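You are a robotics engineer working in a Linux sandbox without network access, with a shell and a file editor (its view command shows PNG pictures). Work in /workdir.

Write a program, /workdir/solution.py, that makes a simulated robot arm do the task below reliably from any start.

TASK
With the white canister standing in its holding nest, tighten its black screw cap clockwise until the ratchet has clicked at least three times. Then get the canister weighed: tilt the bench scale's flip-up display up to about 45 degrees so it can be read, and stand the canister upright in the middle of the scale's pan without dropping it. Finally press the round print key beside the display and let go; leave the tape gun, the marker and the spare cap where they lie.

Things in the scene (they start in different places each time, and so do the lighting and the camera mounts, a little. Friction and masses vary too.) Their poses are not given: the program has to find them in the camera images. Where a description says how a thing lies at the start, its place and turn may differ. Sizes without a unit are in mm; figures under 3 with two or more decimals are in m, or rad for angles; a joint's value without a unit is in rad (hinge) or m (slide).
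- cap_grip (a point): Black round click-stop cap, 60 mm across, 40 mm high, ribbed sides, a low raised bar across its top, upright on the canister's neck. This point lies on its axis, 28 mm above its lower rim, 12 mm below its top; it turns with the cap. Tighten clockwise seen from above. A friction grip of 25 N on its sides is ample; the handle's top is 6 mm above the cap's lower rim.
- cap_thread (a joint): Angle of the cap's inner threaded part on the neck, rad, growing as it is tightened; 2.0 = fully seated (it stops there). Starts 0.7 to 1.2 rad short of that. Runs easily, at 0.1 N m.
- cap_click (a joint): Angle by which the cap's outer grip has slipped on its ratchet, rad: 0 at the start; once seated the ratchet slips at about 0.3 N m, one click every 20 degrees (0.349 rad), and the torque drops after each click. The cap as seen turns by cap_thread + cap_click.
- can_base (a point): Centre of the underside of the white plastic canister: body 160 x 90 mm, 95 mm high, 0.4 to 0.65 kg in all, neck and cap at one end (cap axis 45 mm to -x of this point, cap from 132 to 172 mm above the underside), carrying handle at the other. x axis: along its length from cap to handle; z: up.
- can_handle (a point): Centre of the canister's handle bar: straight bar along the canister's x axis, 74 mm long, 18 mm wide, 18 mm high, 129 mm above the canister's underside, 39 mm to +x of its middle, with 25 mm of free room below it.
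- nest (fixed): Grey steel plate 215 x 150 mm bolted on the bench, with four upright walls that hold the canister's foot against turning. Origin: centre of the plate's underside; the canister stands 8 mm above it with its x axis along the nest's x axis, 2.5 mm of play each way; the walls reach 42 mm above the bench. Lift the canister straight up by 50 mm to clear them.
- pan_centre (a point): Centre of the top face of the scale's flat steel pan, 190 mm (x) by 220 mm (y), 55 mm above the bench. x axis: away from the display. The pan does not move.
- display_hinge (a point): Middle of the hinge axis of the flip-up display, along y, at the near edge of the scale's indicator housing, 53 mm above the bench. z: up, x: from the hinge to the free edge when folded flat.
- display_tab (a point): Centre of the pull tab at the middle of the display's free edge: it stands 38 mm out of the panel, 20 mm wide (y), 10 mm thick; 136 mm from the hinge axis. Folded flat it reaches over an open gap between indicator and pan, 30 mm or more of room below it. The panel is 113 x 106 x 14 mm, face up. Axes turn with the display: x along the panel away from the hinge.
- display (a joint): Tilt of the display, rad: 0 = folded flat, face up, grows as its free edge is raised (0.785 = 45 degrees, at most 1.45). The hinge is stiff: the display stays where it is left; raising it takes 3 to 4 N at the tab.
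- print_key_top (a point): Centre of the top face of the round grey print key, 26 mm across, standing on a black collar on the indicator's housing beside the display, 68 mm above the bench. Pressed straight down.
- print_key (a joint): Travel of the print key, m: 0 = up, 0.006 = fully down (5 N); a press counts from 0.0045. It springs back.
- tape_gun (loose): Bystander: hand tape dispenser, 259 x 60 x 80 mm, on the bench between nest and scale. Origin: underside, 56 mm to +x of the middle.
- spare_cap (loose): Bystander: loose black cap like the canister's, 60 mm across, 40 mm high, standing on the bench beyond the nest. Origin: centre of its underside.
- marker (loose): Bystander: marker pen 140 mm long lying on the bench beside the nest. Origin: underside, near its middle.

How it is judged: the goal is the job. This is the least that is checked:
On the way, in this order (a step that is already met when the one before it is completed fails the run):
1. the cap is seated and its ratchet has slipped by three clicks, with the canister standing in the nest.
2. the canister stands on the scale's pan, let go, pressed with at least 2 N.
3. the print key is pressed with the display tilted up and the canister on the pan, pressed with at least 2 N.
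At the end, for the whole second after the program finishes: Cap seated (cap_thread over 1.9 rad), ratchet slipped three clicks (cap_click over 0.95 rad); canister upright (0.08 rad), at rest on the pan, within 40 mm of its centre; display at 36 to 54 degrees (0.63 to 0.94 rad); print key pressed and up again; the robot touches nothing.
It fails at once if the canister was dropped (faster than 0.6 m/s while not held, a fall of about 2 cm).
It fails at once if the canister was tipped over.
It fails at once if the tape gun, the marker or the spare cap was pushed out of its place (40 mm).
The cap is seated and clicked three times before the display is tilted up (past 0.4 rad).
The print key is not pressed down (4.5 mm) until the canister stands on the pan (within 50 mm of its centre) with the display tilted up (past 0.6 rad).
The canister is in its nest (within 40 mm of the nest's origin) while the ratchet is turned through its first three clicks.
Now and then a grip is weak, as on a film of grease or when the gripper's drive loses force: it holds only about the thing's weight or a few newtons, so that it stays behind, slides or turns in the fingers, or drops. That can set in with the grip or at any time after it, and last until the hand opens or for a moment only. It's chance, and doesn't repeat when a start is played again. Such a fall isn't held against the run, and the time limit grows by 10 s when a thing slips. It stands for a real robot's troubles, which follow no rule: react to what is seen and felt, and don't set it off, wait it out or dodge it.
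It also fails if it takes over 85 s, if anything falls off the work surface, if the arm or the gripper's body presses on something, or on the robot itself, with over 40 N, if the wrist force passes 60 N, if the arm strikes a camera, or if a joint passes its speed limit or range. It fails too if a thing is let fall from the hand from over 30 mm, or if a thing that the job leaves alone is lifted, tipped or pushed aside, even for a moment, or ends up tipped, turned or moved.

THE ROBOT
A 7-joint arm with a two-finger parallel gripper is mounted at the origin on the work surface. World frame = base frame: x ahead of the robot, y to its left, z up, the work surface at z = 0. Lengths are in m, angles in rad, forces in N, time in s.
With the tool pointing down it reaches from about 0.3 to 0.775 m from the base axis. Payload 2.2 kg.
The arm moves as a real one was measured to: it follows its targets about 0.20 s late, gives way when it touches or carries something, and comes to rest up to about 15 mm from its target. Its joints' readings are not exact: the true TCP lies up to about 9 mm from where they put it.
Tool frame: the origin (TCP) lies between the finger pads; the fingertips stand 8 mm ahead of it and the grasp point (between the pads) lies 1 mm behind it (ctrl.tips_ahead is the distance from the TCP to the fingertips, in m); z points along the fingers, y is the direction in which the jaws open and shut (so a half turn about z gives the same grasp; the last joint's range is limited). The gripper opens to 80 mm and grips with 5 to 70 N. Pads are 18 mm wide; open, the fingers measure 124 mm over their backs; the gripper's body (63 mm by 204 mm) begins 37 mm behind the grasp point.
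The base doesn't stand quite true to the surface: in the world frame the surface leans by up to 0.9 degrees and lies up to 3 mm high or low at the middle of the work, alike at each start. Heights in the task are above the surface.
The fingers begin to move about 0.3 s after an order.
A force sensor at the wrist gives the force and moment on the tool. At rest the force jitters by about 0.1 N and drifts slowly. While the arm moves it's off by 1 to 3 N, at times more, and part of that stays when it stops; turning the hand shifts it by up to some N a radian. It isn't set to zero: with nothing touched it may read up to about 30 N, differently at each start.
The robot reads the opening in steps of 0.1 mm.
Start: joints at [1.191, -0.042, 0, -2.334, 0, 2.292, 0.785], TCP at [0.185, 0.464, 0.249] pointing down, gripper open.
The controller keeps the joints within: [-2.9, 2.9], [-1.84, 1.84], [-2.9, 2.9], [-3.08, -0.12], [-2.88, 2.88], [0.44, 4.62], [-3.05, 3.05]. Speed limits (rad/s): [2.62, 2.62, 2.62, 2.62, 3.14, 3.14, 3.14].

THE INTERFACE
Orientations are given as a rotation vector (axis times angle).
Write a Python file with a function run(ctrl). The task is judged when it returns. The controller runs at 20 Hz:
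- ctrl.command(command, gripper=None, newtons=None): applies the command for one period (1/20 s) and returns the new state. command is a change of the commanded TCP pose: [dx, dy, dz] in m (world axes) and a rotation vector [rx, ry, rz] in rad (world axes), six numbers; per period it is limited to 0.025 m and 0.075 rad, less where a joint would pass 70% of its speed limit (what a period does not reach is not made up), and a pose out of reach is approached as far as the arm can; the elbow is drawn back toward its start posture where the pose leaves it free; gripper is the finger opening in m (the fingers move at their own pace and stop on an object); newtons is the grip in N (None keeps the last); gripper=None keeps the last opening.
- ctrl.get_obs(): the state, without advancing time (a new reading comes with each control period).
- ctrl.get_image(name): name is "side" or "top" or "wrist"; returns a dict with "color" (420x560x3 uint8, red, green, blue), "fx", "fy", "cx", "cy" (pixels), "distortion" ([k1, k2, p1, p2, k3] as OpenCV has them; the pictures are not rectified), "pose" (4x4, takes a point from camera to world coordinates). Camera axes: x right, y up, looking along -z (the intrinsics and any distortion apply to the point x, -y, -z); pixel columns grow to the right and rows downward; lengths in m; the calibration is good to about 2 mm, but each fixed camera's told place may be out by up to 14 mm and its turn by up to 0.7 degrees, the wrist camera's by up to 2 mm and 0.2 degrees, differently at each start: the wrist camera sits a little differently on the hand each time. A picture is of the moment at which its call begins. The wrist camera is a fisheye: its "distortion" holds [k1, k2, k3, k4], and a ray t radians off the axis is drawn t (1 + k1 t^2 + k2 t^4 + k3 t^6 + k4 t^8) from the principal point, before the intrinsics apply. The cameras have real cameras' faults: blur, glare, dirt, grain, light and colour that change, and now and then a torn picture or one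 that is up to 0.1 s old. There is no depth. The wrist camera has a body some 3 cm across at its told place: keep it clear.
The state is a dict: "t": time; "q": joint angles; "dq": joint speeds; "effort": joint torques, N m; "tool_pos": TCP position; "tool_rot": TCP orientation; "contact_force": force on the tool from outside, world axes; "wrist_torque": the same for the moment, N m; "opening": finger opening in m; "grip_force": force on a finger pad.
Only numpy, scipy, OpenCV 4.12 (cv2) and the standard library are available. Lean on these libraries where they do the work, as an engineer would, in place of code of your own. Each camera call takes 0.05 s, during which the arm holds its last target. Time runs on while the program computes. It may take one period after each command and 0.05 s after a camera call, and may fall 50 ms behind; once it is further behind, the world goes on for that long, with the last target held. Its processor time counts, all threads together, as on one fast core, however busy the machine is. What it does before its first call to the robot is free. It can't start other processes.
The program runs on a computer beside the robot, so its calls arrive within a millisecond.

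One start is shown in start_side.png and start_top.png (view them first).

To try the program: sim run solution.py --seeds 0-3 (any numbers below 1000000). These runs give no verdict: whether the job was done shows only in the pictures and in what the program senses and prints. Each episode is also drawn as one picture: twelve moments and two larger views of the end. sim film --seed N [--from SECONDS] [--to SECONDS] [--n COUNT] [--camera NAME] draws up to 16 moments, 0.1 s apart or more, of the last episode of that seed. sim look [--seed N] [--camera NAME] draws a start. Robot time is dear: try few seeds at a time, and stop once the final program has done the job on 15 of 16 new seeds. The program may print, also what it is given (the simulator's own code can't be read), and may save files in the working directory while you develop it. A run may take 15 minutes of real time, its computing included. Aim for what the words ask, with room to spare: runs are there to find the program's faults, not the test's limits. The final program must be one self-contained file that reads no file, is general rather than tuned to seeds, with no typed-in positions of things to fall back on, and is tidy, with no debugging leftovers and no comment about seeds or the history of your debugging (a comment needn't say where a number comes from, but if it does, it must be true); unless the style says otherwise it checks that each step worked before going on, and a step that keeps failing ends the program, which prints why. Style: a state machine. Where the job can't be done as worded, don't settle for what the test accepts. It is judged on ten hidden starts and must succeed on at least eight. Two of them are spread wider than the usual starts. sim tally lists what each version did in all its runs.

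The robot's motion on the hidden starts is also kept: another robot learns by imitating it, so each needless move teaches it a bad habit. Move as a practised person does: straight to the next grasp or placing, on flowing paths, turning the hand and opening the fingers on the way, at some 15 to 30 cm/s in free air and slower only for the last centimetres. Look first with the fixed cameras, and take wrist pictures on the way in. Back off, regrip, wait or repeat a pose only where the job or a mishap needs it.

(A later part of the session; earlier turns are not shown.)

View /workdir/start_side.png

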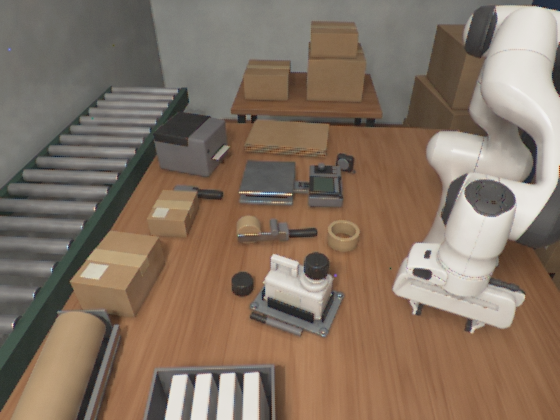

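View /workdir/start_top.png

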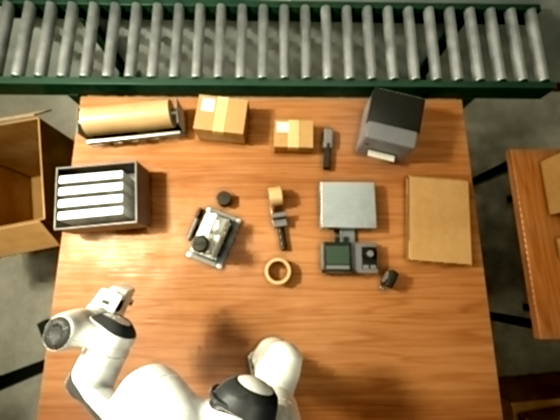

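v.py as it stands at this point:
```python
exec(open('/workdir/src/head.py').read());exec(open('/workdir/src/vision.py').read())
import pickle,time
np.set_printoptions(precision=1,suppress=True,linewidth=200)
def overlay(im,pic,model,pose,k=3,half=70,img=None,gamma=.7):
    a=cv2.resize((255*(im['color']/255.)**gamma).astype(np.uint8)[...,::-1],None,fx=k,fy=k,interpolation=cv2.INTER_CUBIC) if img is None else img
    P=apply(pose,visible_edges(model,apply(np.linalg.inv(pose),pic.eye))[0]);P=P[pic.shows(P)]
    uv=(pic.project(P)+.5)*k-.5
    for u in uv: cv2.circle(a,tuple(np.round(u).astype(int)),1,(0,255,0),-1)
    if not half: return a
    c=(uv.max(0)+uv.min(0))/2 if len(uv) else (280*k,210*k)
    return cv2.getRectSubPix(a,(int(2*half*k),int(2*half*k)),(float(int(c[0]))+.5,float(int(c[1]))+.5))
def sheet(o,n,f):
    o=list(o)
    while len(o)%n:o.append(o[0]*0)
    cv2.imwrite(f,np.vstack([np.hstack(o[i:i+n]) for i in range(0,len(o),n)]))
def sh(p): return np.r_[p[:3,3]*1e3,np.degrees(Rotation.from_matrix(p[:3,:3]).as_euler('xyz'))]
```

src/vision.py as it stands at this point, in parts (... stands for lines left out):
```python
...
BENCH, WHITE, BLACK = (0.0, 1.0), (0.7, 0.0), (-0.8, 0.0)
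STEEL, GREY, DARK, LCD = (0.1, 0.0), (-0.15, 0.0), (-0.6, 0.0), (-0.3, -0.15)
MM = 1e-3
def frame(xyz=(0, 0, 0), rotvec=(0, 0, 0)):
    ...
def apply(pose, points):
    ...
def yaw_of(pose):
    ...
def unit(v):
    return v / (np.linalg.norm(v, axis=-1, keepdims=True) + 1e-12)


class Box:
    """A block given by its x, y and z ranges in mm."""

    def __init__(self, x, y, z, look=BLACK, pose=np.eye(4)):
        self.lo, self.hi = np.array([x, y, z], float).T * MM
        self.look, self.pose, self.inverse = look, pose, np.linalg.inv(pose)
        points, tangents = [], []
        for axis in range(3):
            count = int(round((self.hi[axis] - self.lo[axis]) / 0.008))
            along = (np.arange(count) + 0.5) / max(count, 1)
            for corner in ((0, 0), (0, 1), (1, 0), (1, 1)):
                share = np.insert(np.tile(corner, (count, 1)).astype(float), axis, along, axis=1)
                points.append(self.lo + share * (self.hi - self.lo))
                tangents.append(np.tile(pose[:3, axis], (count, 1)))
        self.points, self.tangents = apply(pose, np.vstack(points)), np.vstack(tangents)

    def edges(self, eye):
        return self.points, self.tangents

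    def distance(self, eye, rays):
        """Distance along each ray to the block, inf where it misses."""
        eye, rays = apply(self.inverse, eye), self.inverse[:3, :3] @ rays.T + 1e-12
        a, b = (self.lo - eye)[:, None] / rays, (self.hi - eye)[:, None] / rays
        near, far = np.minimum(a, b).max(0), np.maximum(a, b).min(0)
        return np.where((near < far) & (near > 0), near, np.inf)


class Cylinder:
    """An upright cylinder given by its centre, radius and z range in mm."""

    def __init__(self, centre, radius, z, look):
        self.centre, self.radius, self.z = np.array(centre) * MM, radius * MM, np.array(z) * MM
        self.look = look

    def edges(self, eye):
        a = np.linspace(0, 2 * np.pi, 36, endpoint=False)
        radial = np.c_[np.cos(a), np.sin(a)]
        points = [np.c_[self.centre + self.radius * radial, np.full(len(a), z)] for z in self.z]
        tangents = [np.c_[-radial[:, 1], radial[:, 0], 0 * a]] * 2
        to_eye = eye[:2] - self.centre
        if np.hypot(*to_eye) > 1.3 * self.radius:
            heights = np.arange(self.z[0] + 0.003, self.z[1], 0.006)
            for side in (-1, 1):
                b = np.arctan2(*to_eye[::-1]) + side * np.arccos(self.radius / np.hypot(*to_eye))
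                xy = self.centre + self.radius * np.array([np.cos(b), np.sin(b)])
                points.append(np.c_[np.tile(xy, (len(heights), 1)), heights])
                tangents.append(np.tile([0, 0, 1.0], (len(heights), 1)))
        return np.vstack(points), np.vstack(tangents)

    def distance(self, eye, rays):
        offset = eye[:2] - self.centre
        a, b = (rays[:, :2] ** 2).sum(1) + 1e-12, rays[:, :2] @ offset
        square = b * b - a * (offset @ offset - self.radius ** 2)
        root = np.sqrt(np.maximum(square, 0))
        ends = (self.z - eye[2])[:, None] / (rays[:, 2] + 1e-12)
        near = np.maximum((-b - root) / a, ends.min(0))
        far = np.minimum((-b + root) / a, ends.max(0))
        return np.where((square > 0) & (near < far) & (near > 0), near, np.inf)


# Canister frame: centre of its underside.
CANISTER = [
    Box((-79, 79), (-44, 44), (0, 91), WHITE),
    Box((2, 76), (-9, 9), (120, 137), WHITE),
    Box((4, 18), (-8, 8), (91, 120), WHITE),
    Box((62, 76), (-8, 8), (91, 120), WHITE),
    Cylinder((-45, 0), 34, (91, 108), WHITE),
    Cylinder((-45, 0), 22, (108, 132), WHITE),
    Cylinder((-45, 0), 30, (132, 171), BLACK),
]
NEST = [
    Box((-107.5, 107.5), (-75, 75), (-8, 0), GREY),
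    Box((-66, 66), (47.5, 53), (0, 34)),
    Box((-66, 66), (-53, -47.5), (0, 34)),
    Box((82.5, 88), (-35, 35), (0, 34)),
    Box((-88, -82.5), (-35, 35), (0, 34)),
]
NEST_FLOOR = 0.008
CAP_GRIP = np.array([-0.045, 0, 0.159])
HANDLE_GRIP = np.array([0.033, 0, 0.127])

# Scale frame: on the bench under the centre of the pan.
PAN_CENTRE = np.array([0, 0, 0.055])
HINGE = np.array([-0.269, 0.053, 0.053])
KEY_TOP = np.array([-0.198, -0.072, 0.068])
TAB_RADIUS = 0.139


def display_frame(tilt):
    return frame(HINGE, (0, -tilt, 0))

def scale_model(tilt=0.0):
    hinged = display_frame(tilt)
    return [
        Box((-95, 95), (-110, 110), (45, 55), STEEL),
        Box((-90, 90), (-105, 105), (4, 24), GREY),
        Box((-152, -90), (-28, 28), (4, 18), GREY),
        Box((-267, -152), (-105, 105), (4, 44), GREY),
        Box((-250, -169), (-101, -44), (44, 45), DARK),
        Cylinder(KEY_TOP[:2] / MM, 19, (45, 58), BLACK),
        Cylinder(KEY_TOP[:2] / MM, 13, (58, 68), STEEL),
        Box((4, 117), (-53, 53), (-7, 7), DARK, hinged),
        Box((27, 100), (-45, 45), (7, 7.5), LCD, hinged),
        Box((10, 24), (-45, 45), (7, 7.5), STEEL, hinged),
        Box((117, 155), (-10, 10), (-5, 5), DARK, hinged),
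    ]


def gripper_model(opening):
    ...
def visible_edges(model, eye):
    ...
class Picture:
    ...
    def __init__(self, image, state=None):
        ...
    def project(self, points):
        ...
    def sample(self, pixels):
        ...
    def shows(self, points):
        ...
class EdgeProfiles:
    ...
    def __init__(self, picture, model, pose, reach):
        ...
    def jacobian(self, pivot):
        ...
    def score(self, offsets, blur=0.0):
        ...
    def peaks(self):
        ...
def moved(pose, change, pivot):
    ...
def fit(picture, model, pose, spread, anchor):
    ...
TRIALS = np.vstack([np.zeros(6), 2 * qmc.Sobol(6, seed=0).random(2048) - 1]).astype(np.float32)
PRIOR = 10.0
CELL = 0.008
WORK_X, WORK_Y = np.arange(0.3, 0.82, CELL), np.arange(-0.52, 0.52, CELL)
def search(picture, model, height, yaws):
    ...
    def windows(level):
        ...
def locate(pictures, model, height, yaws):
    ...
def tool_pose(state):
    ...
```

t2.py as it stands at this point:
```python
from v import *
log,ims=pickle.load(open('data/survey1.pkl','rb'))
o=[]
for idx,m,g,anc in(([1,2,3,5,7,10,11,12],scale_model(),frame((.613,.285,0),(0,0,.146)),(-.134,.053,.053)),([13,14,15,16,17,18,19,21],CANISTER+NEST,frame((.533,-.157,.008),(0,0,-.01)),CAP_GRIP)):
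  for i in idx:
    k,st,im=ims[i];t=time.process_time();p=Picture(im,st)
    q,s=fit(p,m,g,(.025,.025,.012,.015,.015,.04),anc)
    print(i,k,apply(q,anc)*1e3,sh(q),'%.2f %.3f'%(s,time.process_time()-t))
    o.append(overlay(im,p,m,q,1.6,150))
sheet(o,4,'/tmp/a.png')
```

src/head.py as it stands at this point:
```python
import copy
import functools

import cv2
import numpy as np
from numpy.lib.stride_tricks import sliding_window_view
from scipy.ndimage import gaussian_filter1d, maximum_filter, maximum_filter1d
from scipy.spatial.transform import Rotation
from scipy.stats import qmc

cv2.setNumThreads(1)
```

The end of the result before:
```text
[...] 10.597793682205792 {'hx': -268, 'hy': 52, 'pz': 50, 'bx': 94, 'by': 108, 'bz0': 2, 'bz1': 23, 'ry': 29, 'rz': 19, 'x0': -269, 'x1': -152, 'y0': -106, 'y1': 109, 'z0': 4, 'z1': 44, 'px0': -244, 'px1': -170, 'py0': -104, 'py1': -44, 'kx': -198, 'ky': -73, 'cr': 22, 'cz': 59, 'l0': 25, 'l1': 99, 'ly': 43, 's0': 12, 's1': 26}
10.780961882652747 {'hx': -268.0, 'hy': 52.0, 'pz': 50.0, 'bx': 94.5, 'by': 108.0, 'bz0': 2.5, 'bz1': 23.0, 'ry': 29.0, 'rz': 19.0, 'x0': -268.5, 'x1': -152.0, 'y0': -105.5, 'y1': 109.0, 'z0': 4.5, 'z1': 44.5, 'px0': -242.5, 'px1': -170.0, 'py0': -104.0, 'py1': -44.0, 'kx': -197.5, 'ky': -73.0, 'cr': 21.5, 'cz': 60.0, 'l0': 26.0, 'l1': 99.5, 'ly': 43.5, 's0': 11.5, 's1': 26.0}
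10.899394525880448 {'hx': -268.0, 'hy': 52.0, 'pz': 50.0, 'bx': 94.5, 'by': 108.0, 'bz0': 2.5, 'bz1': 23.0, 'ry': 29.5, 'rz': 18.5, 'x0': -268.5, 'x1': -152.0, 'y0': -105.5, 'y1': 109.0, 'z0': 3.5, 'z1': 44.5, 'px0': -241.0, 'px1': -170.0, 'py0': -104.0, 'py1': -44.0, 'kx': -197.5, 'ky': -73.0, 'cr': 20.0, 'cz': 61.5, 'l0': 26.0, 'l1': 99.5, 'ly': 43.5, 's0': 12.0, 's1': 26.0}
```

```bash
cd /workdir; python3 - <<'E'
s=open('src/vision.py').read()
a=s.index('        Box((-95, 95), (-110');b=s.index('        Box((4, 117)')
s=s[:a]+'''        Box((-95, 95), (-110, 110), (50, 55), STEEL),
        Box((-94, 94), (-108, 108), (3, 23), GREY),
        Box((-152, -94), (-29, 29), (3, 19), GREY),
        Box((-268, -152), (-106, 108), (4, 44), GREY),
        Box((-243, -170), (-103, -44), (44, 45), DARK),
        Cylinder(KEY_TOP[:2] / MM, 20, (45, 60), BLACK),
        Cylinder(KEY_TOP[:2] / MM, 13, (60, 68), STEEL),
'''+s[b:]
for x,y in(("(27, 100), (-45, 45)","(26, 100), (-44, 44)"),("(10, 24), (-45, 45)","(12, 26), (-44, 44)"),("[-0.269, 0.053, 0.053]","[-0.268, 0.052, 0.053]"),("[-0.198, -0.072, 0.068]","[-0.198, -0.073, 0.068]"),("30, (132, 171)","29.5, (132, 169)"),("(-66, 66)","(-64, 64)"),("(-35, 35)","(-36, 36)")): s=s.replace(x,y)
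open('src/vision.py','w').write(s)
import pickle,numpy as np
from scipy.signal import lfilter
log,_=pickle.load(open('data/survey1.pkl','rb'))
t=np.array([l[2]['t'] for l in log]);T=np.arange(t[0],t[-1],.05);i=np.clip(np.searchsorted(t,T+.01)-1,0,None)
c=np.array([l[0] for l in log])[i];m=np.array([np.interp(T,t,[l[2]['tool_pos'][k] for l in log]) for k in range(3)]).T
r=[]
for n in(1,2,3,4):
  for a in np.arange(.15,.9,.02):
    y=c-c[0]
    for _ in range(n): y=lfilter([a],[1,a-1],y,axis=0)
    r.append((np.sqrt(((y+c[0]-m)**2).mean()),n,a))
print(sorted(r)[:6])
E
cat > src/motion.py <<'E'
# ----------------------------------------------------------------------------------------------
# Moving the arm
# ----------------------------------------------------------------------------------------------

PERIOD = 0.05
UP = np.array([0, 0, 1.0])
ACCELERATION = 0.7
TURN_RATE = 1.1
BUMP = 15.0


class Stuck(Exception):
    """The job cannot go on."""


def wrap(angle):
    return (angle + np.pi) % (2 * np.pi) - np.pi


def limited(vector, size):
    return vector * min(1.0, size / (np.linalg.norm(vector) + 1e-12))


def beyond(vector, size):
    """The part of a vector that exceeds a dead band."""
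    return vector - limited(vector, size)


def pointing_down(yaw):
    return Rotation.from_euler("xz", [np.pi, yaw])


class Arm:
    """Holds the downward-pointing hand on a reference (x, y, z, yaw), trimming away the arm's offsets."""

    def __init__(self, ctrl):
        self.ctrl = ctrl
        self.state = ctrl.get_obs()
        self.sent_position, self.sent_rotation = self.position, Rotation.from_rotvec(self.state["tool_rot"])
        self.reference = np.r_[self.position, yaw_of(tool_pose(self.state))]
        self.lagged = np.tile(self.reference, (3, 1))
        self.trim = np.zeros(6)
        self.stepped_at = self.time
        self.velocity = np.zeros(3)
        self.opening, self.newtons = None, None
        self.wrenches = collections.deque(maxlen=4)
        self.step()

    @property
    def time(self):
        return self.state["t"]

    @property
    def position(self):
        return np.array(self.state["tool_pos"])

    @property
    def yaw(self):
        return self.reference[3] + wrap(yaw_of(tool_pose(self.state)) - self.reference[3])

    def wrench(self, samples=1):
        """Force and moment on the tool, averaged over the last few readings."""
        return np.mean(list(self.wrenches)[-samples:], 0)

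    def fingers(self, opening, newtons=None):
        self.opening, self.newtons = opening, newtons

    def due(self):
        """Time that the next step has to cover: a picture takes a period of its own."""
        return np.clip(self.time - self.stepped_at, 0, PERIOD) + PERIOD

    def step(self, trim=True):
        """Run one control period. In contact `trim` is off, so the arm does not fight the thing."""
        shift = limited(self.reference[:3] + self.trim[:3] - self.sent_position, 0.024)
        rotation = Rotation.from_rotvec(self.trim[3:]) * pointing_down(self.reference[3])
        turn = limited((rotation * self.sent_rotation.inv()).as_rotvec(), 0.074)
        self.sent_position = self.sent_position + shift
        self.sent_rotation = Rotation.from_rotvec(turn) * self.sent_rotation
        before, since = self.position, self.time
        self.state = self.ctrl.command(np.r_[shift, turn], gripper=self.opening, newtons=self.newtons)
        self.stepped_at = self.time
        self.velocity = (self.position - before) / max(self.time - since, PERIOD)
        self.wrenches.append(np.r_[self.state["contact_force"], self.state["wrist_torque"]])
        self._advance_lag()
        if trim:
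            expected = self.lagged[-1]
            tilt = pointing_down(expected[3]) * Rotation.from_rotvec(self.state["tool_rot"]).inv()
            self.trim += 2.5 * PERIOD * np.r_[expected[:3] - self.position, tilt.as_rotvec()]
            self.trim = np.r_[limited(self.trim[:3], 0.025), limited(self.trim[3:], 0.06)]

    def _advance_lag(self):
        source = self.reference
        for stage in self.lagged:
            stage += 0.46 * (source - stage)
            source = stage

    def picture(self, camera):
        self.state = self.ctrl.get_obs()
        picture = Picture(self.ctrl.get_image(camera), self.state if camera == "wrist" else None)
        self.state = self.ctrl.get_obs()
        self._advance_lag()
        return picture

    def halt(self):
        """Stop where the hand is, not where it was headed."""
        self.reference = self.lagged[-1].copy()
        self.lagged[:] = self.reference

    def yield_to(self, force, dead_band=2.0):
        """Shift the reference along a contact force, to relieve it."""
        self.reference[:3] += limited(0.002 * beyond(force, dead_band), 0.02) * PERIOD

    def wrist_yaw(self, yaw, position):
        """The nearest yaw to `yaw` that the last joint can hold with the hand at `position`."""
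        neutral = np.arctan2(position[1], position[0]) + np.pi / 4
        return neutral + np.clip(wrap(yaw - neutral), -2.8, 2.8)

    def glide(self, points, yaw, speed=0.27, corner=0.05, creep=0.0, landing=0.02):
        """Generator: run from here through `points` on a rounded path, yielding the distance left.

        The turn to `yaw` ends before the last `creep` metres, which are run slowly, down to `landing` m/s.
        """
        return Path(self, points, yaw, speed, corner, creep, landing)


class Path:
    """A rounded path from the arm's reference through some points, run one period at a time.

    The hand turns to `yaw` before the last `creep` metres, which it runs slowly. `shift` moves the
    path while it is being run, for an aim corrected by the camera.
    """

    def __init__(self, arm, points, yaw, speed=0.27, corner=0.05, creep=0.0, creep_speed=0.08):
        self.arm = arm
        points = np.vstack([arm.reference[:3], *points])
        points = points[np.r_[True, np.linalg.norm(np.diff(points, axis=0), axis=1) > 1e-4]]
        curve, u = [points[:1]], np.linspace(0, 1, 20)[:, None]
        for k in range(1, len(points) - 1):
            arms = [points[n] - points[k] for n in (k - 1, k + 1)]
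            shares = (1.0 if k == 1 else 0.5, 1.0 if k == len(points) - 2 else 0.5)
            a, b = (limited(share * arm_, corner) for share, arm_ in zip(shares, arms))
            curve.append(points[k] + (1 - u) ** 2 * a + u ** 2 * b)
        curve = np.vstack(curve + [points[-1:]])
        length = np.r_[0, np.cumsum(np.linalg.norm(np.diff(curve, axis=0), axis=1) + 1e-9)]
        self.length = length[-1]
        self.s = np.linspace(0, self.length, max(int(self.length / 0.004), 4))
        xyz = np.column_stack([np.interp(self.s, length, c) for c in curve.T])
        turning = max(self.length - creep, 0.5 * self.length)
        share = np.clip(self.s / turning, 0, 1)
        share = 0.5 * share + 0.5 * share ** 2 * (3 - 2 * share)
        self.poses = np.c_[xyz, arm.reference[3] + share * (yaw - arm.reference[3])]

        slope = np.gradient(self.poses, self.s, axis=0)
        bend = np.linalg.norm(np.gradient(slope[:, :3], self.s, axis=0), axis=1)
        limit = np.minimum.reduce([np.where(self.s > self.length - creep, creep_speed, speed),
                                   np.sqrt(1.3 * ACCELERATION / (bend + 1e-6)),
                                   TURN_RATE / (np.abs(slope[:, 3]) + 1e-6)])
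        limit[-1] = 0.02
        reach = limit ** 2 + 2 * ACCELERATION * self.s
        self.limit = np.sqrt(np.minimum.accumulate(reach[::-1])[::-1] - 2 * ACCELERATION * self.s)
        self.done, self.speed = 0.0, 0.0
        self.shift = np.zeros(4)

    @property
    def left(self):
        return self.length - self.done

    def advance(self, shift=np.zeros(4), stop_short=0.0, trim=True):
        """One period along the path, staying `stop_short` from its end."""
        dt = self.arm.due()
        room = max(self.left - stop_short, 0.0)
        self.speed = min(self.speed + ACCELERATION * dt, np.interp(self.done + 0.5 * self.speed * dt, self.s, self.limit),
                         np.sqrt(2 * ACCELERATION * room))
        self.done += min(self.speed * dt, room)
        self.shift += limited(shift - self.shift, 0.02) * min(5 * dt, 1.0)
        self.arm.reference = np.array([np.interp(self.done, self.s, c) for c in self.poses.T]) + self.shift
        self.arm.step(trim)
E
python3 - <<'E'
s=open('/workdir/src/motion.py').read()
a=s.index("\n    def glide");b=s.index("\n\nclass Path")
open('/workdir/src/motion.py','w').write(s[:a]+s[b:])
E
sed -i 's/^import copy/import collections\nimport copy/' src/head.py
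cat > src/job.py <<'E'
# ----------------------------------------------------------------------------------------------
# The job
# ----------------------------------------------------------------------------------------------

class Thing:
    """A model and where it is believed to be, kept up to date from wrist pictures."""

    def __init__(self, model, pose):
        self.model, self.pose = model, pose
        self.fits = []

    def watch(self, picture, anchor):
        sure = len(self.fits) >= 2 and np.ptp([apply(f, anchor) for f in self.fits[-2:]], axis=0).max() < 0.005
        spread = (0.012, 0.012, 0.01, 0.015, 0.015, 0.03) if sure else (0.03, 0.03, 0.012, 0.015, 0.015, 0.05)
        start = frame(rotvec=(0, 0, yaw_of(self.pose)))
        start[:3, 3] = apply(self.pose, anchor) - apply(start, anchor)
        pose, match = fit(picture, self.model, start, spread, anchor)
        DBG('watch', self.model is not None and len(self.model), picture.eye, apply(pose, anchor), pose, match)
        if match < 0.27:
            return
        self.fits.append(pose)
        recent = self.fits[-3:] if len(self.fits) > 2 else self.fits[-1:]
        turn = np.median([Rotation.from_matrix(f[:3, :3] @ start[:3, :3].T).as_rotvec() for f in recent], 0)
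        self.pose = frame(rotvec=turn) @ frame(rotvec=(0, 0, yaw_of(start)))
        self.pose[:3, 3] = np.median([apply(f, anchor) for f in recent], 0) - apply(self.pose, anchor)


class Job:
    def __init__(self, ctrl):
        self.arm = Arm(ctrl)
        self.tilt = 0.0

    def reach(self, thing, anchor, yaw, via, hover, gate, opening, corner=0.05, end_short=0.0):
        arm = self.arm
        goal, heading = apply(thing.pose, anchor), yaw_of(thing.pose)
        path = Path(arm, [*via, goal + hover * UP, goal], arm.wrist_yaw(yaw, goal), corner=corner, creep=gate, creep_speed=0.1)
        thing.fits = []
        rest = arm.wrench(4)
        tick, waited, ready = 0, 0, False
        while True:
            aim = apply(thing.pose, anchor)
            if path.done > 0.035:
                arm.fingers(opening)
            near = np.linalg.norm(arm.position - aim) < 0.25
            if near and path.left > 0.012 and tick % 2 == 0:
                thing.watch(arm.picture("wrist"), anchor)
            shift = np.r_[apply(thing.pose, anchor) - goal, wrap(yaw_of(thing.pose) - heading)]
            miss = (arm.position - arm.lagged[-1, :3] + (path.shift - shift)[:3])[:2]
            ready = ready and path.left < gate or len(thing.fits) >= 3 and np.linalg.norm(miss) < 0.006
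            path.advance(shift, 0.0 if ready else gate)
            tick += 1
            waited += path.speed < 0.01
            if np.linalg.norm((arm.wrench() - rest)[:3]) > BUMP:
                raise Stuck("bump")
            if waited > 40:
                raise Stuck("not seen")
            if path.left < 1e-4:
                return True

    def grip(self, width, newtons):
        arm = self.arm
        arm.fingers(0.0, newtons)
        for _ in range(6):
            arm.step()
        self.rest = arm.wrench(2)
        for _ in range(30):
            before = arm.state["opening"]
            touching = before < width + 0.006
            if touching:
                arm.yield_to((arm.wrench() - self.rest)[:3] * [1, 1, 0])
            arm.step(trim=not touching)
            if touching and before - arm.state["opening"] < 0.0004 and arm.state["grip_force"] > 0.6 * newtons:
                break
        print('grip', arm.state['opening'], arm.state['grip_force'], arm.wrench() - self.rest)
        return abs(arm.state["opening"] - width) < 0.004

    def release(self, opening):
        arm = self.arm
        held = arm.state["opening"]
        arm.fingers(opening)
        for _ in range(20):
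            arm.step(trim=False)
            if arm.state["opening"] > min(held + 0.005, opening - 0.002):
                break

    def look(self):
        pictures = [self.arm.picture(name) for name in ("top", "side")]
        things = []
        for model, height, yaws in ((CANISTER + NEST, NEST_FLOOR, np.arange(-90, 91, 10)), (scale_model(), 0.0, np.arange(-40, 41, 5))):
            found = locate(pictures, model, height, np.radians(yaws))
            good = [pose for pose, match in found if match > 0.25]
            pose = frame(np.mean([p[:3, 3] for p in good], 0), (0, 0, np.mean([yaw_of(p) for p in good])))
            things.append(Thing(model, pose))
            DBG('locate', found)
        self.canister, self.scale = things
        self.arm.step()
        return self.reach_cap

    def reach_cap(self):
        cap = apply(self.canister.pose, CAP_GRIP)
        yaw = np.arctan2(cap[1], cap[0]) + 1.25
        self.reach(self.canister, CAP_GRIP, yaw, [], 0.1, 0.035, 0.08, corner=0.08)
        self.grip(0.06, 30)
        return self.turn_cap

    def turn_cap(self):
        arm = self.arm
        start, rate = arm.reference[3], 0.0
        while start - arm.reference[3] < 2.8:
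            rate = min(rate + 0.25, 1.0)
            arm.reference[3] -= rate * PERIOD
            arm.yield_to((arm.wrench() - self.rest)[:3], 3.0)
            arm.step(trim=False)
        self.release(0.08)
        return self.reach_tab

    def reach_tab(self):
        tab = apply(display_frame(self.tilt), (TAB_RADIUS, 0, 0)) - 0.001 * UP
        self.reach(self.scale, tab, yaw_of(self.scale.pose), [self.arm.reference[:3] + 0.06 * UP], 0.1, 0.025, 0.045)
        self.grip(0.02, 15)
        return self.raise_display

    def raise_display(self):
        arm = self.arm
        arc = np.array([apply(self.scale.pose @ display_frame(a), (TAB_RADIUS, 0, 0)) for a in np.linspace(self.tilt, 0.8, 9)])
        path = Path(arm, arc[1:] - arc[0] + arm.reference[:3], arm.reference[3], speed=0.1)
        while path.left > 1e-4:
            path.advance()
        self.release(0.045)
        self.tilt = 0.785
        self.scale.model = scale_model(self.tilt)
        return self.reach_handle

    def reach_handle(self):
        self.reach(self.canister, HANDLE_GRIP, yaw_of(self.canister.pose), [self.arm.reference[:3] + 0.07 * UP], 0.095, 0.025, 0.045)
        self.grip(0.018, 60)
        return self.carry

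    def carry(self):
        arm = self.arm
        yaw = yaw_of(self.scale.pose)
        goal = apply(self.scale.pose, PAN_CENTRE) + apply(frame(rotvec=(0, 0, yaw)), HANDLE_GRIP)
        lift = arm.reference[:3] + 0.115 * UP
        path = Path(arm, [lift, goal + 0.065 * UP, goal - 0.015 * UP], yaw, speed=0.22, creep=0.035, creep_speed=0.035)
        k = 0
        while path.left > 1e-4:
            path.advance(trim=path.left > 0.025)
            k += 1
            if k % 5 == 0 and path.left > 0.035:
                arm.picture("wrist")
            if path.left < 0.035 and (arm.wrench() - self.rest)[2] > 0:
                arm.halt()
                break
        self.release(0.04)
        return self.reach_key

    def reach_key(self):
        above = KEY_TOP + (0.008 + 0.006) * UP
        self.reach(self.scale, above, yaw_of(self.scale.pose) - 1.2, [self.arm.reference[:3] + 0.085 * UP], 0.17, 0.02, 0.0)
        return self.press

    def press(self):
        arm = self.arm
        rest = arm.wrench(2)
        for _ in range(40):
            arm.reference[2] -= 0.025 * PERIOD
            arm.step(trim=False)
            if (arm.wrench() - rest)[2] > 9:
                break
        path = Path(arm, [arm.reference[:3] + 0.08 * UP], arm.reference[3])
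        while path.left > 1e-4:
            path.advance(trim=False)
        for n in ('wrist', 'side', 'top'):
            arm.picture(n)


def run(ctrl):
    job = Job(ctrl)
    state = job.look
    try:
        while state:
            print(f"{job.arm.time:5.1f} s  {state.__name__}")
            state = state()
    except Stuck as reason:
        print("Stopped:", reason)
E
cat > src/rec.py <<'E'

_LOG=[]
def DBG(*a): _LOG.append(('dbg',a))
_run=run
_Arm=Arm
class Arm(_Arm):
    def step(self,*a,**k):
        _Arm.step(self,*a,**k)
        import sys
        f=sys._getframe(1);n=[]
        while f and f.f_code.co_name!='run': n.append(f.f_code.co_name);f=f.f_back
        _LOG.append(('step',self.state,self.reference.copy(),self.trim.copy(),self.lagged[-1].copy(),'/'.join(n[::-1][:2])))
def run(ctrl):
    import pickle,time,os
    class P:
        tips_ahead=ctrl.tips_ahead
        command=staticmethod(ctrl.command);get_obs=staticmethod(ctrl.get_obs)
        def get_image(s,n):
            o=ctrl.get_obs();im=ctrl.get_image(n);_LOG.append(('img',n,o,im));return im
    _LOG.clear()
    try: _run(P())
    finally:
        k='%d'%(time.time_ns()%10**12)
        print('KEY',k)
        pickle.dump(_LOG,open(f'/workdir/runs/{k}.pkl','wb'))
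E
mkdir -p runs; cat > go.sh <<'E'
#!/bin/bash
cd /workdir
python3 - <<'P'
parts=[open(f'src/{n}.py').read().strip('\n') for n in('head','vision','motion','job')]
s='\n\n\n'.join(parts)+'\n'
open('dev.py','w').write(s+open('src/rec.py').read())
open('solution.py','w').write(''.join(l for l in s.splitlines(True) if not l.strip().startswith('DBG(')))
P
[ -z "$1" ] && exit
sim run dev.py --seeds $1 > /tmp/o.txt; grep -v KEY /tmp/o.txt
python3 - <<'P'
import re,os
for b in re.split(r'(?m)^(?=seed \d+:)',open('/tmp/o.txt').read()):
    s=re.match(r'seed (\d+):',b);k=re.search(r'KEY (\d+)',b)
    if s and k and os.path.exists(f'runs/{k[1]}.pkl'): os.rename(f'runs/{k[1]}.pkl',f'runs/r{s[1]}.pkl')
P
E
chmod +x go.sh; ./go.sh 0
```

```text
[(np.float64(0.00461200493351024), 4, np.float64(0.4899999999999999)), (np.float64(0.004679408998061188), 3, np.float64(0.4099999999999999)), (np.float64(0.004688292552467222), 4, np.float64(0.46999999999999986)), (np.float64(0.004716452098368553), 3, np.float64(0.4299999999999998)), (np.float64(0.004733323908603446), 4, np.float64(0.5099999999999998)), (np.float64(0.0048151102545792475), 2, np.float64(0.3299999999999999))]
seed 0: ran (26.72 s, 0.53 s of it while the program computed)
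  peaks (forces smoothed over 0.04 s; joint_speed as a share of its limit): {'wrist_N': 13.35, 'joint_speed': 0.48}
  printed:
      0.1 s  look
      0.7 s  reach_cap
    grip 0.058995 29.883070248761214 [-1.83879482 -0.36559581 -0.45095208 -0.16662349  0.37467411  0.0659757 ]
      4.1 s  turn_cap
      7.4 s  reach_tab
    grip 0.019845 15.010217428207397 [-2.62516974  0.17629696 -3.41291811 -0.16904211  0.70863026  0.10953527]
     10.9 s  raise_display
     12.6 s  reach_handle
    grip 0.017685 59.97185289859772 [-2.88548374 -1.98240906  1.80851372 -0.27636889  0.54559006  0.2305779 ]
     16.2 s  carry
     20.6 s  reach_key
     23.5 s  press
seed 0 drawn, picture: /workdir/pics/film_28_0.png
1 run
```

View /workdir/pics/film_28_0.png

```bash
cd /workdir; cat > pl.py <<'E'
from v import *
import sys
def load(s): return pickle.load(open(f'/workdir/runs/r{s}.pkl','rb'))
def plot(rows,t,marks,f,W=1800,H=190):
    out=[]
    for name,Y in rows:
        Y=np.array(Y,float).reshape(len(t),-1);a=np.full((H,W,3),255,np.uint8);lo,hi=Y.min(),Y.max();hi+=1e-9
        X=lambda x:(60+(x-t[0])/(t[-1]-t[0])*(W-70));V=lambda y:H-10-(y-lo)/(hi-lo)*(H-25)
        for y in np.linspace(lo,hi,5): cv2.line(a,(60,int(V(y))),(W,int(V(y))),(225,)*3);cv2.putText(a,'%.3g'%y,(0,int(V(y))+4),0,.4,(0,0,0))
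        for x in range(int(t[0])+1,int(t[-1])+1): cv2.line(a,(int(X(x)),0),(int(X(x)),H),(235,)*3);cv2.putText(a,str(x),(int(X(x)),H-1),0,.35,(0,0,0))
        for x,n in marks:
            cv2.line(a,(int(X(x)),0),(int(X(x)),H),(150,)*3)
            if not out: cv2.putText(a,n[:12],(int(X(x)),24+12*(marks.index((x,n))%3)),0,.35,(90,)*3)
        for y,c in zip(Y.T,[(0,0,220),(0,150,0),(220,0,0),(0,0,0)]): cv2.polylines(a,[np.c_[X(t),V(y)].astype(np.int32)],False,c,1,cv2.LINE_AA)
        cv2.putText(a,name,(65,11),0,.45,(0,0,0));out.append(a)
    cv2.imwrite(f,np.vstack(out))
if __name__=='__main__':
    L=load(sys.argv[1]);S=[l for l in L if l[0]=='step']
    f0=np.r_[S[0][1]['contact_force'],S[0][1]['wrist_torque']]
    if len(sys.argv)>2: S=[l for l in S if float(sys.argv[2])<=l[1]['t']<=float(sys.argv[3])]
    g=lambda k:np.array([l[1][k] for l in S]);t=g('t')
    marks=[(t[i],S[i][5].split('/')[-1] if 'advance' not in S[i][5] else S[i][5]) for i in range(len(S)) if i==0 or S[i][5]!=S[i-1][5]]
    lag=np.array([l[4] for l in S])
    plot([('speed,z',np.c_[np.linalg.norm(np.gradient(g('tool_pos'),t,axis=0),axis=1),g('tool_pos')[:,2]]),('err mm',(g('tool_pos')-lag[:,:3])*1e3),('trim mm',np.array([l[3][:3] for l in S])*1e3),('F',g('contact_force')-f0[:3]),('M',g('wrist_torque')[:,:2]-f0[3:5]),('Mz',g('wrist_torque')[:,2]-f0[5]),('open,grip',np.c_[g('opening')*1e3,g('grip_force')])],t,marks,'/tmp/a.png')
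    for l in L:
        if l[0]=='step': last=l
        if l[0]=='dbg' and t[0]<=last[1]['t']<=t[-1]:
            a=l[1]
            if a[0]=='watch': print('%.2f'%last[1]['t'],last[5],'tcp-',(last[1]['tool_pos']-a[3])*1e3,a[3]*1e3,sh(a[4])[3:],'%.2f'%a[5])
            elif a[0]=='locate': print([(sh(p),round(m,2)) for p,m in a[1]])
            else: print('%.2f'%last[1]['t'],*a)
E
python3 pl.py 0
```

View /tmp/a.png

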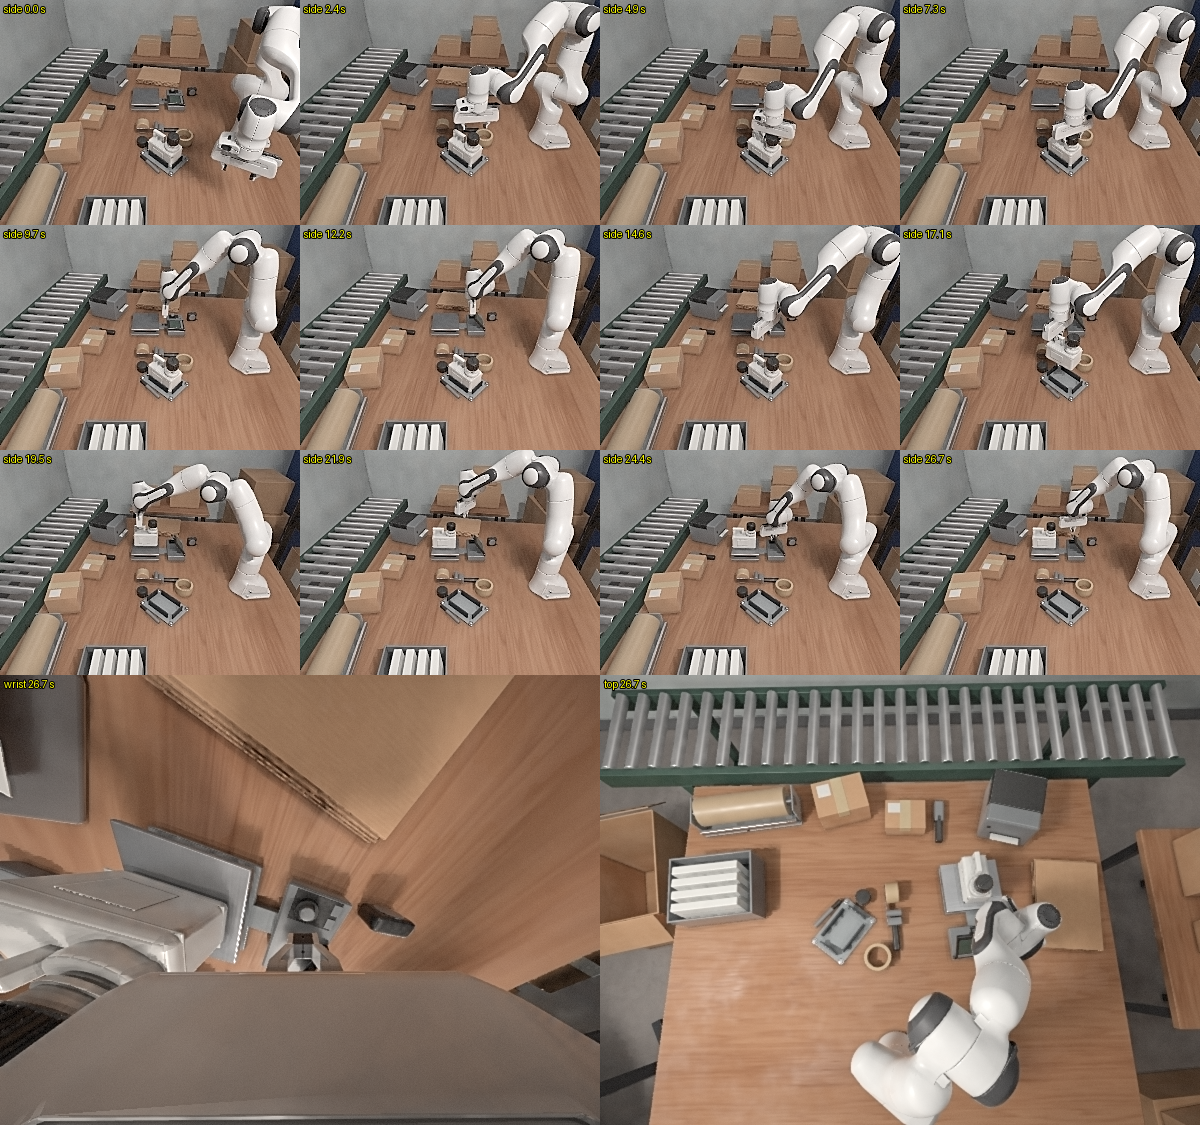

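```text
[(array([450.6, 194.6,   8. ,  -0. ,   0. , -37.4]), 0.5), (array([437.3, 204.9,   7.9,  -0. ,   0. , -38. ]), 0.51)]
[(array([ 605.7, -304.1,    0.1,   -0. ,    0. ,    4.9]), 0.62), (array([ 595.1, -282. ,   -0.2,    0. ,    0. ,    5.8]), 0.6)]
1.36 reach_cap/reach tcp- [-150.7  178.1   78.4] [410.9 222.3 171. ] [  0.1  -0.1 -39. ] 0.64
1.51 reach_cap/reach tcp- [-130.6  150.8   84.5] [420.3 215.3 170.3] [  0.   -0.2 -38. ] 0.60
1.66 reach_cap/reach tcp- [-100.4  113.9   89.5] [413.  221.  171.1] [  0.1  -0.1 -38.9] 0.63
1.81 reach_cap/reach tcp- [-74.3  80.2  94.5] [413.8 220.8 171.4] [ -0.1  -0.1 -38.7] 0.55
1.96 reach_cap/reach tcp- [-46.5  47.9  97.1] [413.3 218.2 171.5] [  0.6  -0.2 -38.6] 0.62
2.11 reach_cap/reach tcp- [-27.7  19.   99. ] [413.8 217.4 166.5] [  0.6  -0.5 -38.2] 0.59
2.26 reach_cap/reach tcp- [-14.4  -0.8  85. ] [413.6 218.5 166.5] [  0.3  -1.  -38.5] 0.61
2.41 reach_cap/reach tcp- [-8.3 -7.5 60.2] [413.4 218.7 165.5] [  0.4  -0.9 -38.3] 0.60
2.56 reach_cap/reach tcp- [-6.8 -6.3 40.1] [413.3 218.6 165.8] [  0.4  -0.7 -38.2] 0.58
2.71 reach_cap/reach tcp- [-7.3 -2.9 30.9] [413.3 218.5 166.4] [  0.4  -0.6 -38.3] 0.56
2.86 reach_cap/reach tcp- [-7.2 -0.8 30. ] [413.3 218.3 166.2] [  0.5  -0.5 -38.2] 0.54
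3.01 reach_cap/reach tcp- [-5.1 -0.2 31.6] [413.1 218.4 166.3] [  0.5  -0.7 -38.4] 0.53
3.16 reach_cap/reach tcp- [-3.2  0.  33.5] [413.  218.1 165.8] [  0.5  -0.7 -38.2] 0.57
9.01 reach_tab/reach tcp- [-37.3 210.3 124.1] [ 469.6 -265.5   61.8] [-0.8 -0.5  4.6] 0.51
9.16 reach_tab/reach tcp- [-32.5 182.6 124.1] [ 469.2 -274.8   55.5] [-1.1 -0.7  5. ] 0.45
9.31 reach_tab/reach tcp- [-24.7 137.7 114.4] [ 469.4 -266.5   62.7] [-0.6 -0.7  4.7] 0.51
9.46 reach_tab/reach tcp- [-16.2  94.7 109.9] [ 469.3 -266.    64.9] [-0.3 -0.1  4.5] 0.48
9.61 reach_tab/reach tcp- [ -7.8  52.5 107.7] [ 468.1 -268.7   62.1] [-0.6 -0.2  4.9] 0.47
9.76 reach_tab/reach tcp- [-3.2 16.8 95.7] [ 467.7 -269.5   61.9] [-0.6  0.2  4.9] 0.50
9.91 reach_tab/reach tcp- [-1.8  2.7 68.6] [ 468.5 -269.7   62.6] [-0.2  0.4  4.6] 0.53
13.96 reach_handle/reach tcp- [ -29.2 -217.4   93.4] [474.3 164.1 136.1] [ -0.   -0.1 -37.7] 0.42
14.11 reach_handle/reach tcp- [ -27.2 -183.9   94.1] [475.  165.  136.3] [ -0.   -0.  -38.1] 0.44
14.26 reach_handle/reach tcp- [ -24.9 -151.2   93. ] [474.6 164.8 137.8] [  0.  -0. -38.] 0.42
14.41 reach_handle/reach tcp- [ -27.5 -125.6   92.2] [477.6 174.4 140.2] [  0.1   0.  -38.5] 0.42
14.56 reach_handle/reach tcp- [-23.1 -78.5  97. ] [475.7 165.9 138.8] [  0.   -0.  -38.4] 0.39
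14.71 reach_handle/reach tcp- [-18.4 -39.7  94.7] [475.5 166.3 141.5] [  0.3  -0.1 -39. ] 0.30
14.86 reach_handle/reach tcp- [-16.1 -18.7  86.1] [478.2 174.8 139.2] [ -0.1  -0.2 -39.2] 0.33
15.01 reach_handle/reach tcp- [-8.4 -5.3 58.1] [475.2 172.5 140. ] [ -0.4  -0.3 -38.4] 0.40
15.16 reach_handle/reach tcp- [-4.  -4.6 32.2] [474.5 170.9 136.7] [ -0.1  -0.3 -38.7] 0.42
21.61 reach_key/reach tcp- [145.8  52.6 186.4] [ 410.1 -404.    91.5] [-0.3  0.   4.7] 0.42
21.76 reach_key/reach tcp- [103.1  35.4 178.3] [ 408.7 -403.6   90.4] [-0.3  0.1  4.6] 0.44
21.91 reach_key/reach tcp- [ 66.2  23.1 171.5] [ 407.2 -404.    90.6] [-0.1 -0.2  4.6] 0.44
22.06 reach_key/reach tcp- [ 29.3  11.2 167. ] [ 406.6 -404.5   89.7] [-0.2 -0.   4.4] 0.42
22.21 reach_key/reach tcp- [ -1.5   1.3 156.2] [ 409.  -402.2   89.1] [-0.4  0.3  4.5] 0.45
22.36 reach_key/reach tcp- [-15.    1.8 130.1] [ 409.3 -401.7   90.4] [-0.4  0.5  4.4] 0.45
22.51 reach_key/reach tcp- [-18.2   5.3  95.1] [ 410.  -400.2   90.5] [-0.4  0.4  4.7] 0.44
22.66 reach_key/reach tcp- [-14.8   8.   55.8] [ 410.5 -398.5   89.4] [-0.3  0.1  4.5] 0.42
22.81 reach_key/reach tcp- [-12.2   9.2  23.1] [ 410.6 -396.6   88.6] [-0.4 -0.2  4.5] 0.39
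22.96 reach_key/reach tcp- [-9.   8.2  8.3] [ 410.5 -397.1   91.6] [-0.3  0.1  4.8] 0.36
23.11 reach_key/reach tcp- [-3.7  0.8 10.4] [ 410.2 -395.    92.9] [-0.1  0.3  4.3] 0.39
```

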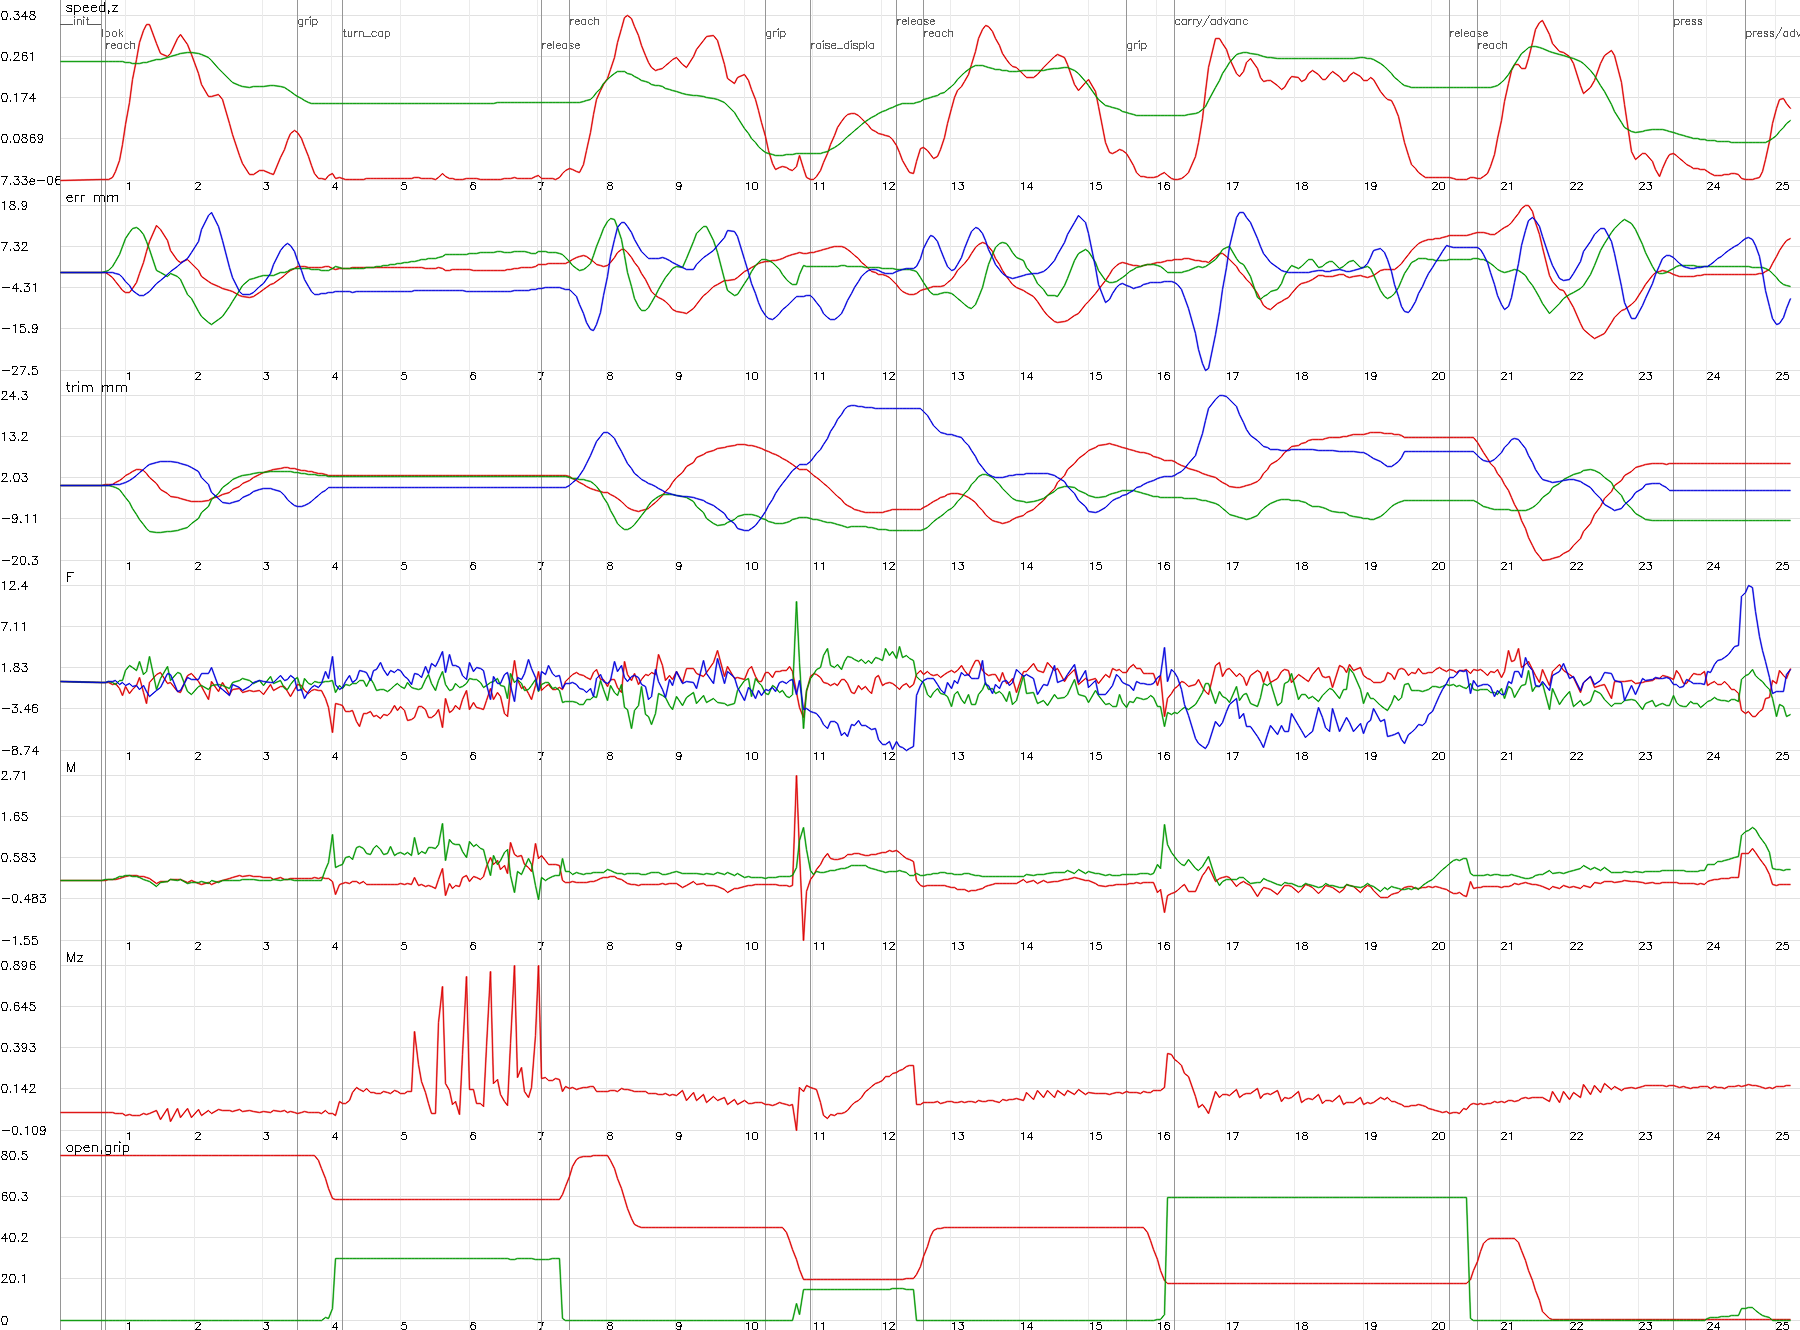

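```bash
cd /workdir; cat > idn.py <<'E'
from pl import *
np.set_printoptions(precision=4)
DH=[(0,.333,0),(0,0,-1),(0,.316,1),(.0825,0,1),(-.0825,.384,-1),(0,0,1),(.088,0,1)]
def fk(q):
    T=np.eye(4);Z=[];O=[]
    for (a,d,al),x in zip(DH,q):
        T=T@frame((a,0,0),(al*np.pi/2,0,0))@frame((0,0,d),(0,0,x));Z.append(T[:3,2]);O.append(T[:3,3])
    T=T@frame((0,0,.2104),(0,0,-np.pi/4));Z=np.array(Z)
    return T,np.vstack([np.cross(Z,T[:3,3]-np.array(O)).T,Z.T])
def ik(q,p,r):
    q=q.copy()
    for _ in range(5):
        T,J=fk(q);q+=np.linalg.pinv(J)@np.r_[p-T[:3,3],(r*Rotation.from_matrix(T[:3,:3]).inv()).as_rotvec()]
    return q
if __name__=='__main__':
  log,_=pickle.load(open('data/survey1.pkl','rb'))
  print(fk(log[100][2]['q'])[0][:3,3]-log[100][2]['tool_pos'])
  A=[(o['t'],ik(o['q'],p,Rotation.from_rotvec(r)),o['q'],o['dq'],True) for p,r,o in log]
  S=[l for l in load(0) if l[0]=='step']
  B=[(l[1]['t'],ik(l[1]['q'],l[2][:3]+k[3][:3],Rotation.from_rotvec(k[3][3:])*Rotation.from_euler('xz',[np.pi,l[2][3]])),l[1]['q'],l[1]['dq'],l[5].endswith('/reach')) for k,l in zip(S,S[1:])]
  for D in(A,B):
    t,qc,q,dq,ok=map(np.array,zip(*D));dd=np.gradient(dq,t,axis=0)
    for j in range(7):
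        X=np.c_[dq[:,j],np.tanh(dq[:,j]/.02),dd[:,j],t*0+1][ok];y=(qc-q)[ok,j];c=np.linalg.lstsq(X,y,rcond=None)[0]
        print(j+1,c,'res %.4f of %.4f'%((y-X@c).std(),y.std()),np.ptp(q[:,j]))
E
python3 idn.py
```

```text
[0.     0.     0.0008]
1 [ 0.1894 -0.0014  0.0176  0.0021] res 0.0090 of 0.0198 1.6377921203392194
2 [ 0.2373  0.0229  0.0315 -0.0053] res 0.0128 of 0.0514 0.6317924157482573
3 [ 0.1741 -0.0008  0.0074 -0.0022] res 0.0082 of 0.0166 0.4212292456938116
4 [ 0.2353  0.0222  0.0238 -0.0031] res 0.0125 of 0.0570 0.48345615053974145
5 [0.1328 0.0297 0.0094 0.0107] res 0.0142 of 0.0226 0.12498309554289672
6 [0.1549 0.0276 0.0172 0.0025] res 0.0135 of 0.0298 0.3567822018837954
7 [ 0.1873  0.0211  0.0142 -0.004 ] res 0.0123 of 0.1133 2.6542038064258326
1 [ 0.1664 -0.0047  0.0147 -0.0008] res 0.0125 of 0.0299 1.8745835541020877
2 [0.2388 0.0218 0.0247 0.0023] res 0.0180 of 0.0875 0.8673301781740633
3 [ 0.1847  0.0041  0.0014 -0.0105] res 0.0109 of 0.0432 0.8345476226867118
4 [0.2732 0.0129 0.0263 0.004 ] res 0.0189 of 0.0759 1.1328914784486397
5 [0.2907 0.024  0.0127 0.0046] res 0.0155 of 0.0480 0.35340315934100497
6 [0.189  0.0161 0.0231 0.0056] res 0.0157 of 0.0560 0.6464864094350302
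7 [ 0.1864  0.0249  0.0035 -0.0163] res 0.0227 of 0.1470 2.7924789376564054
```

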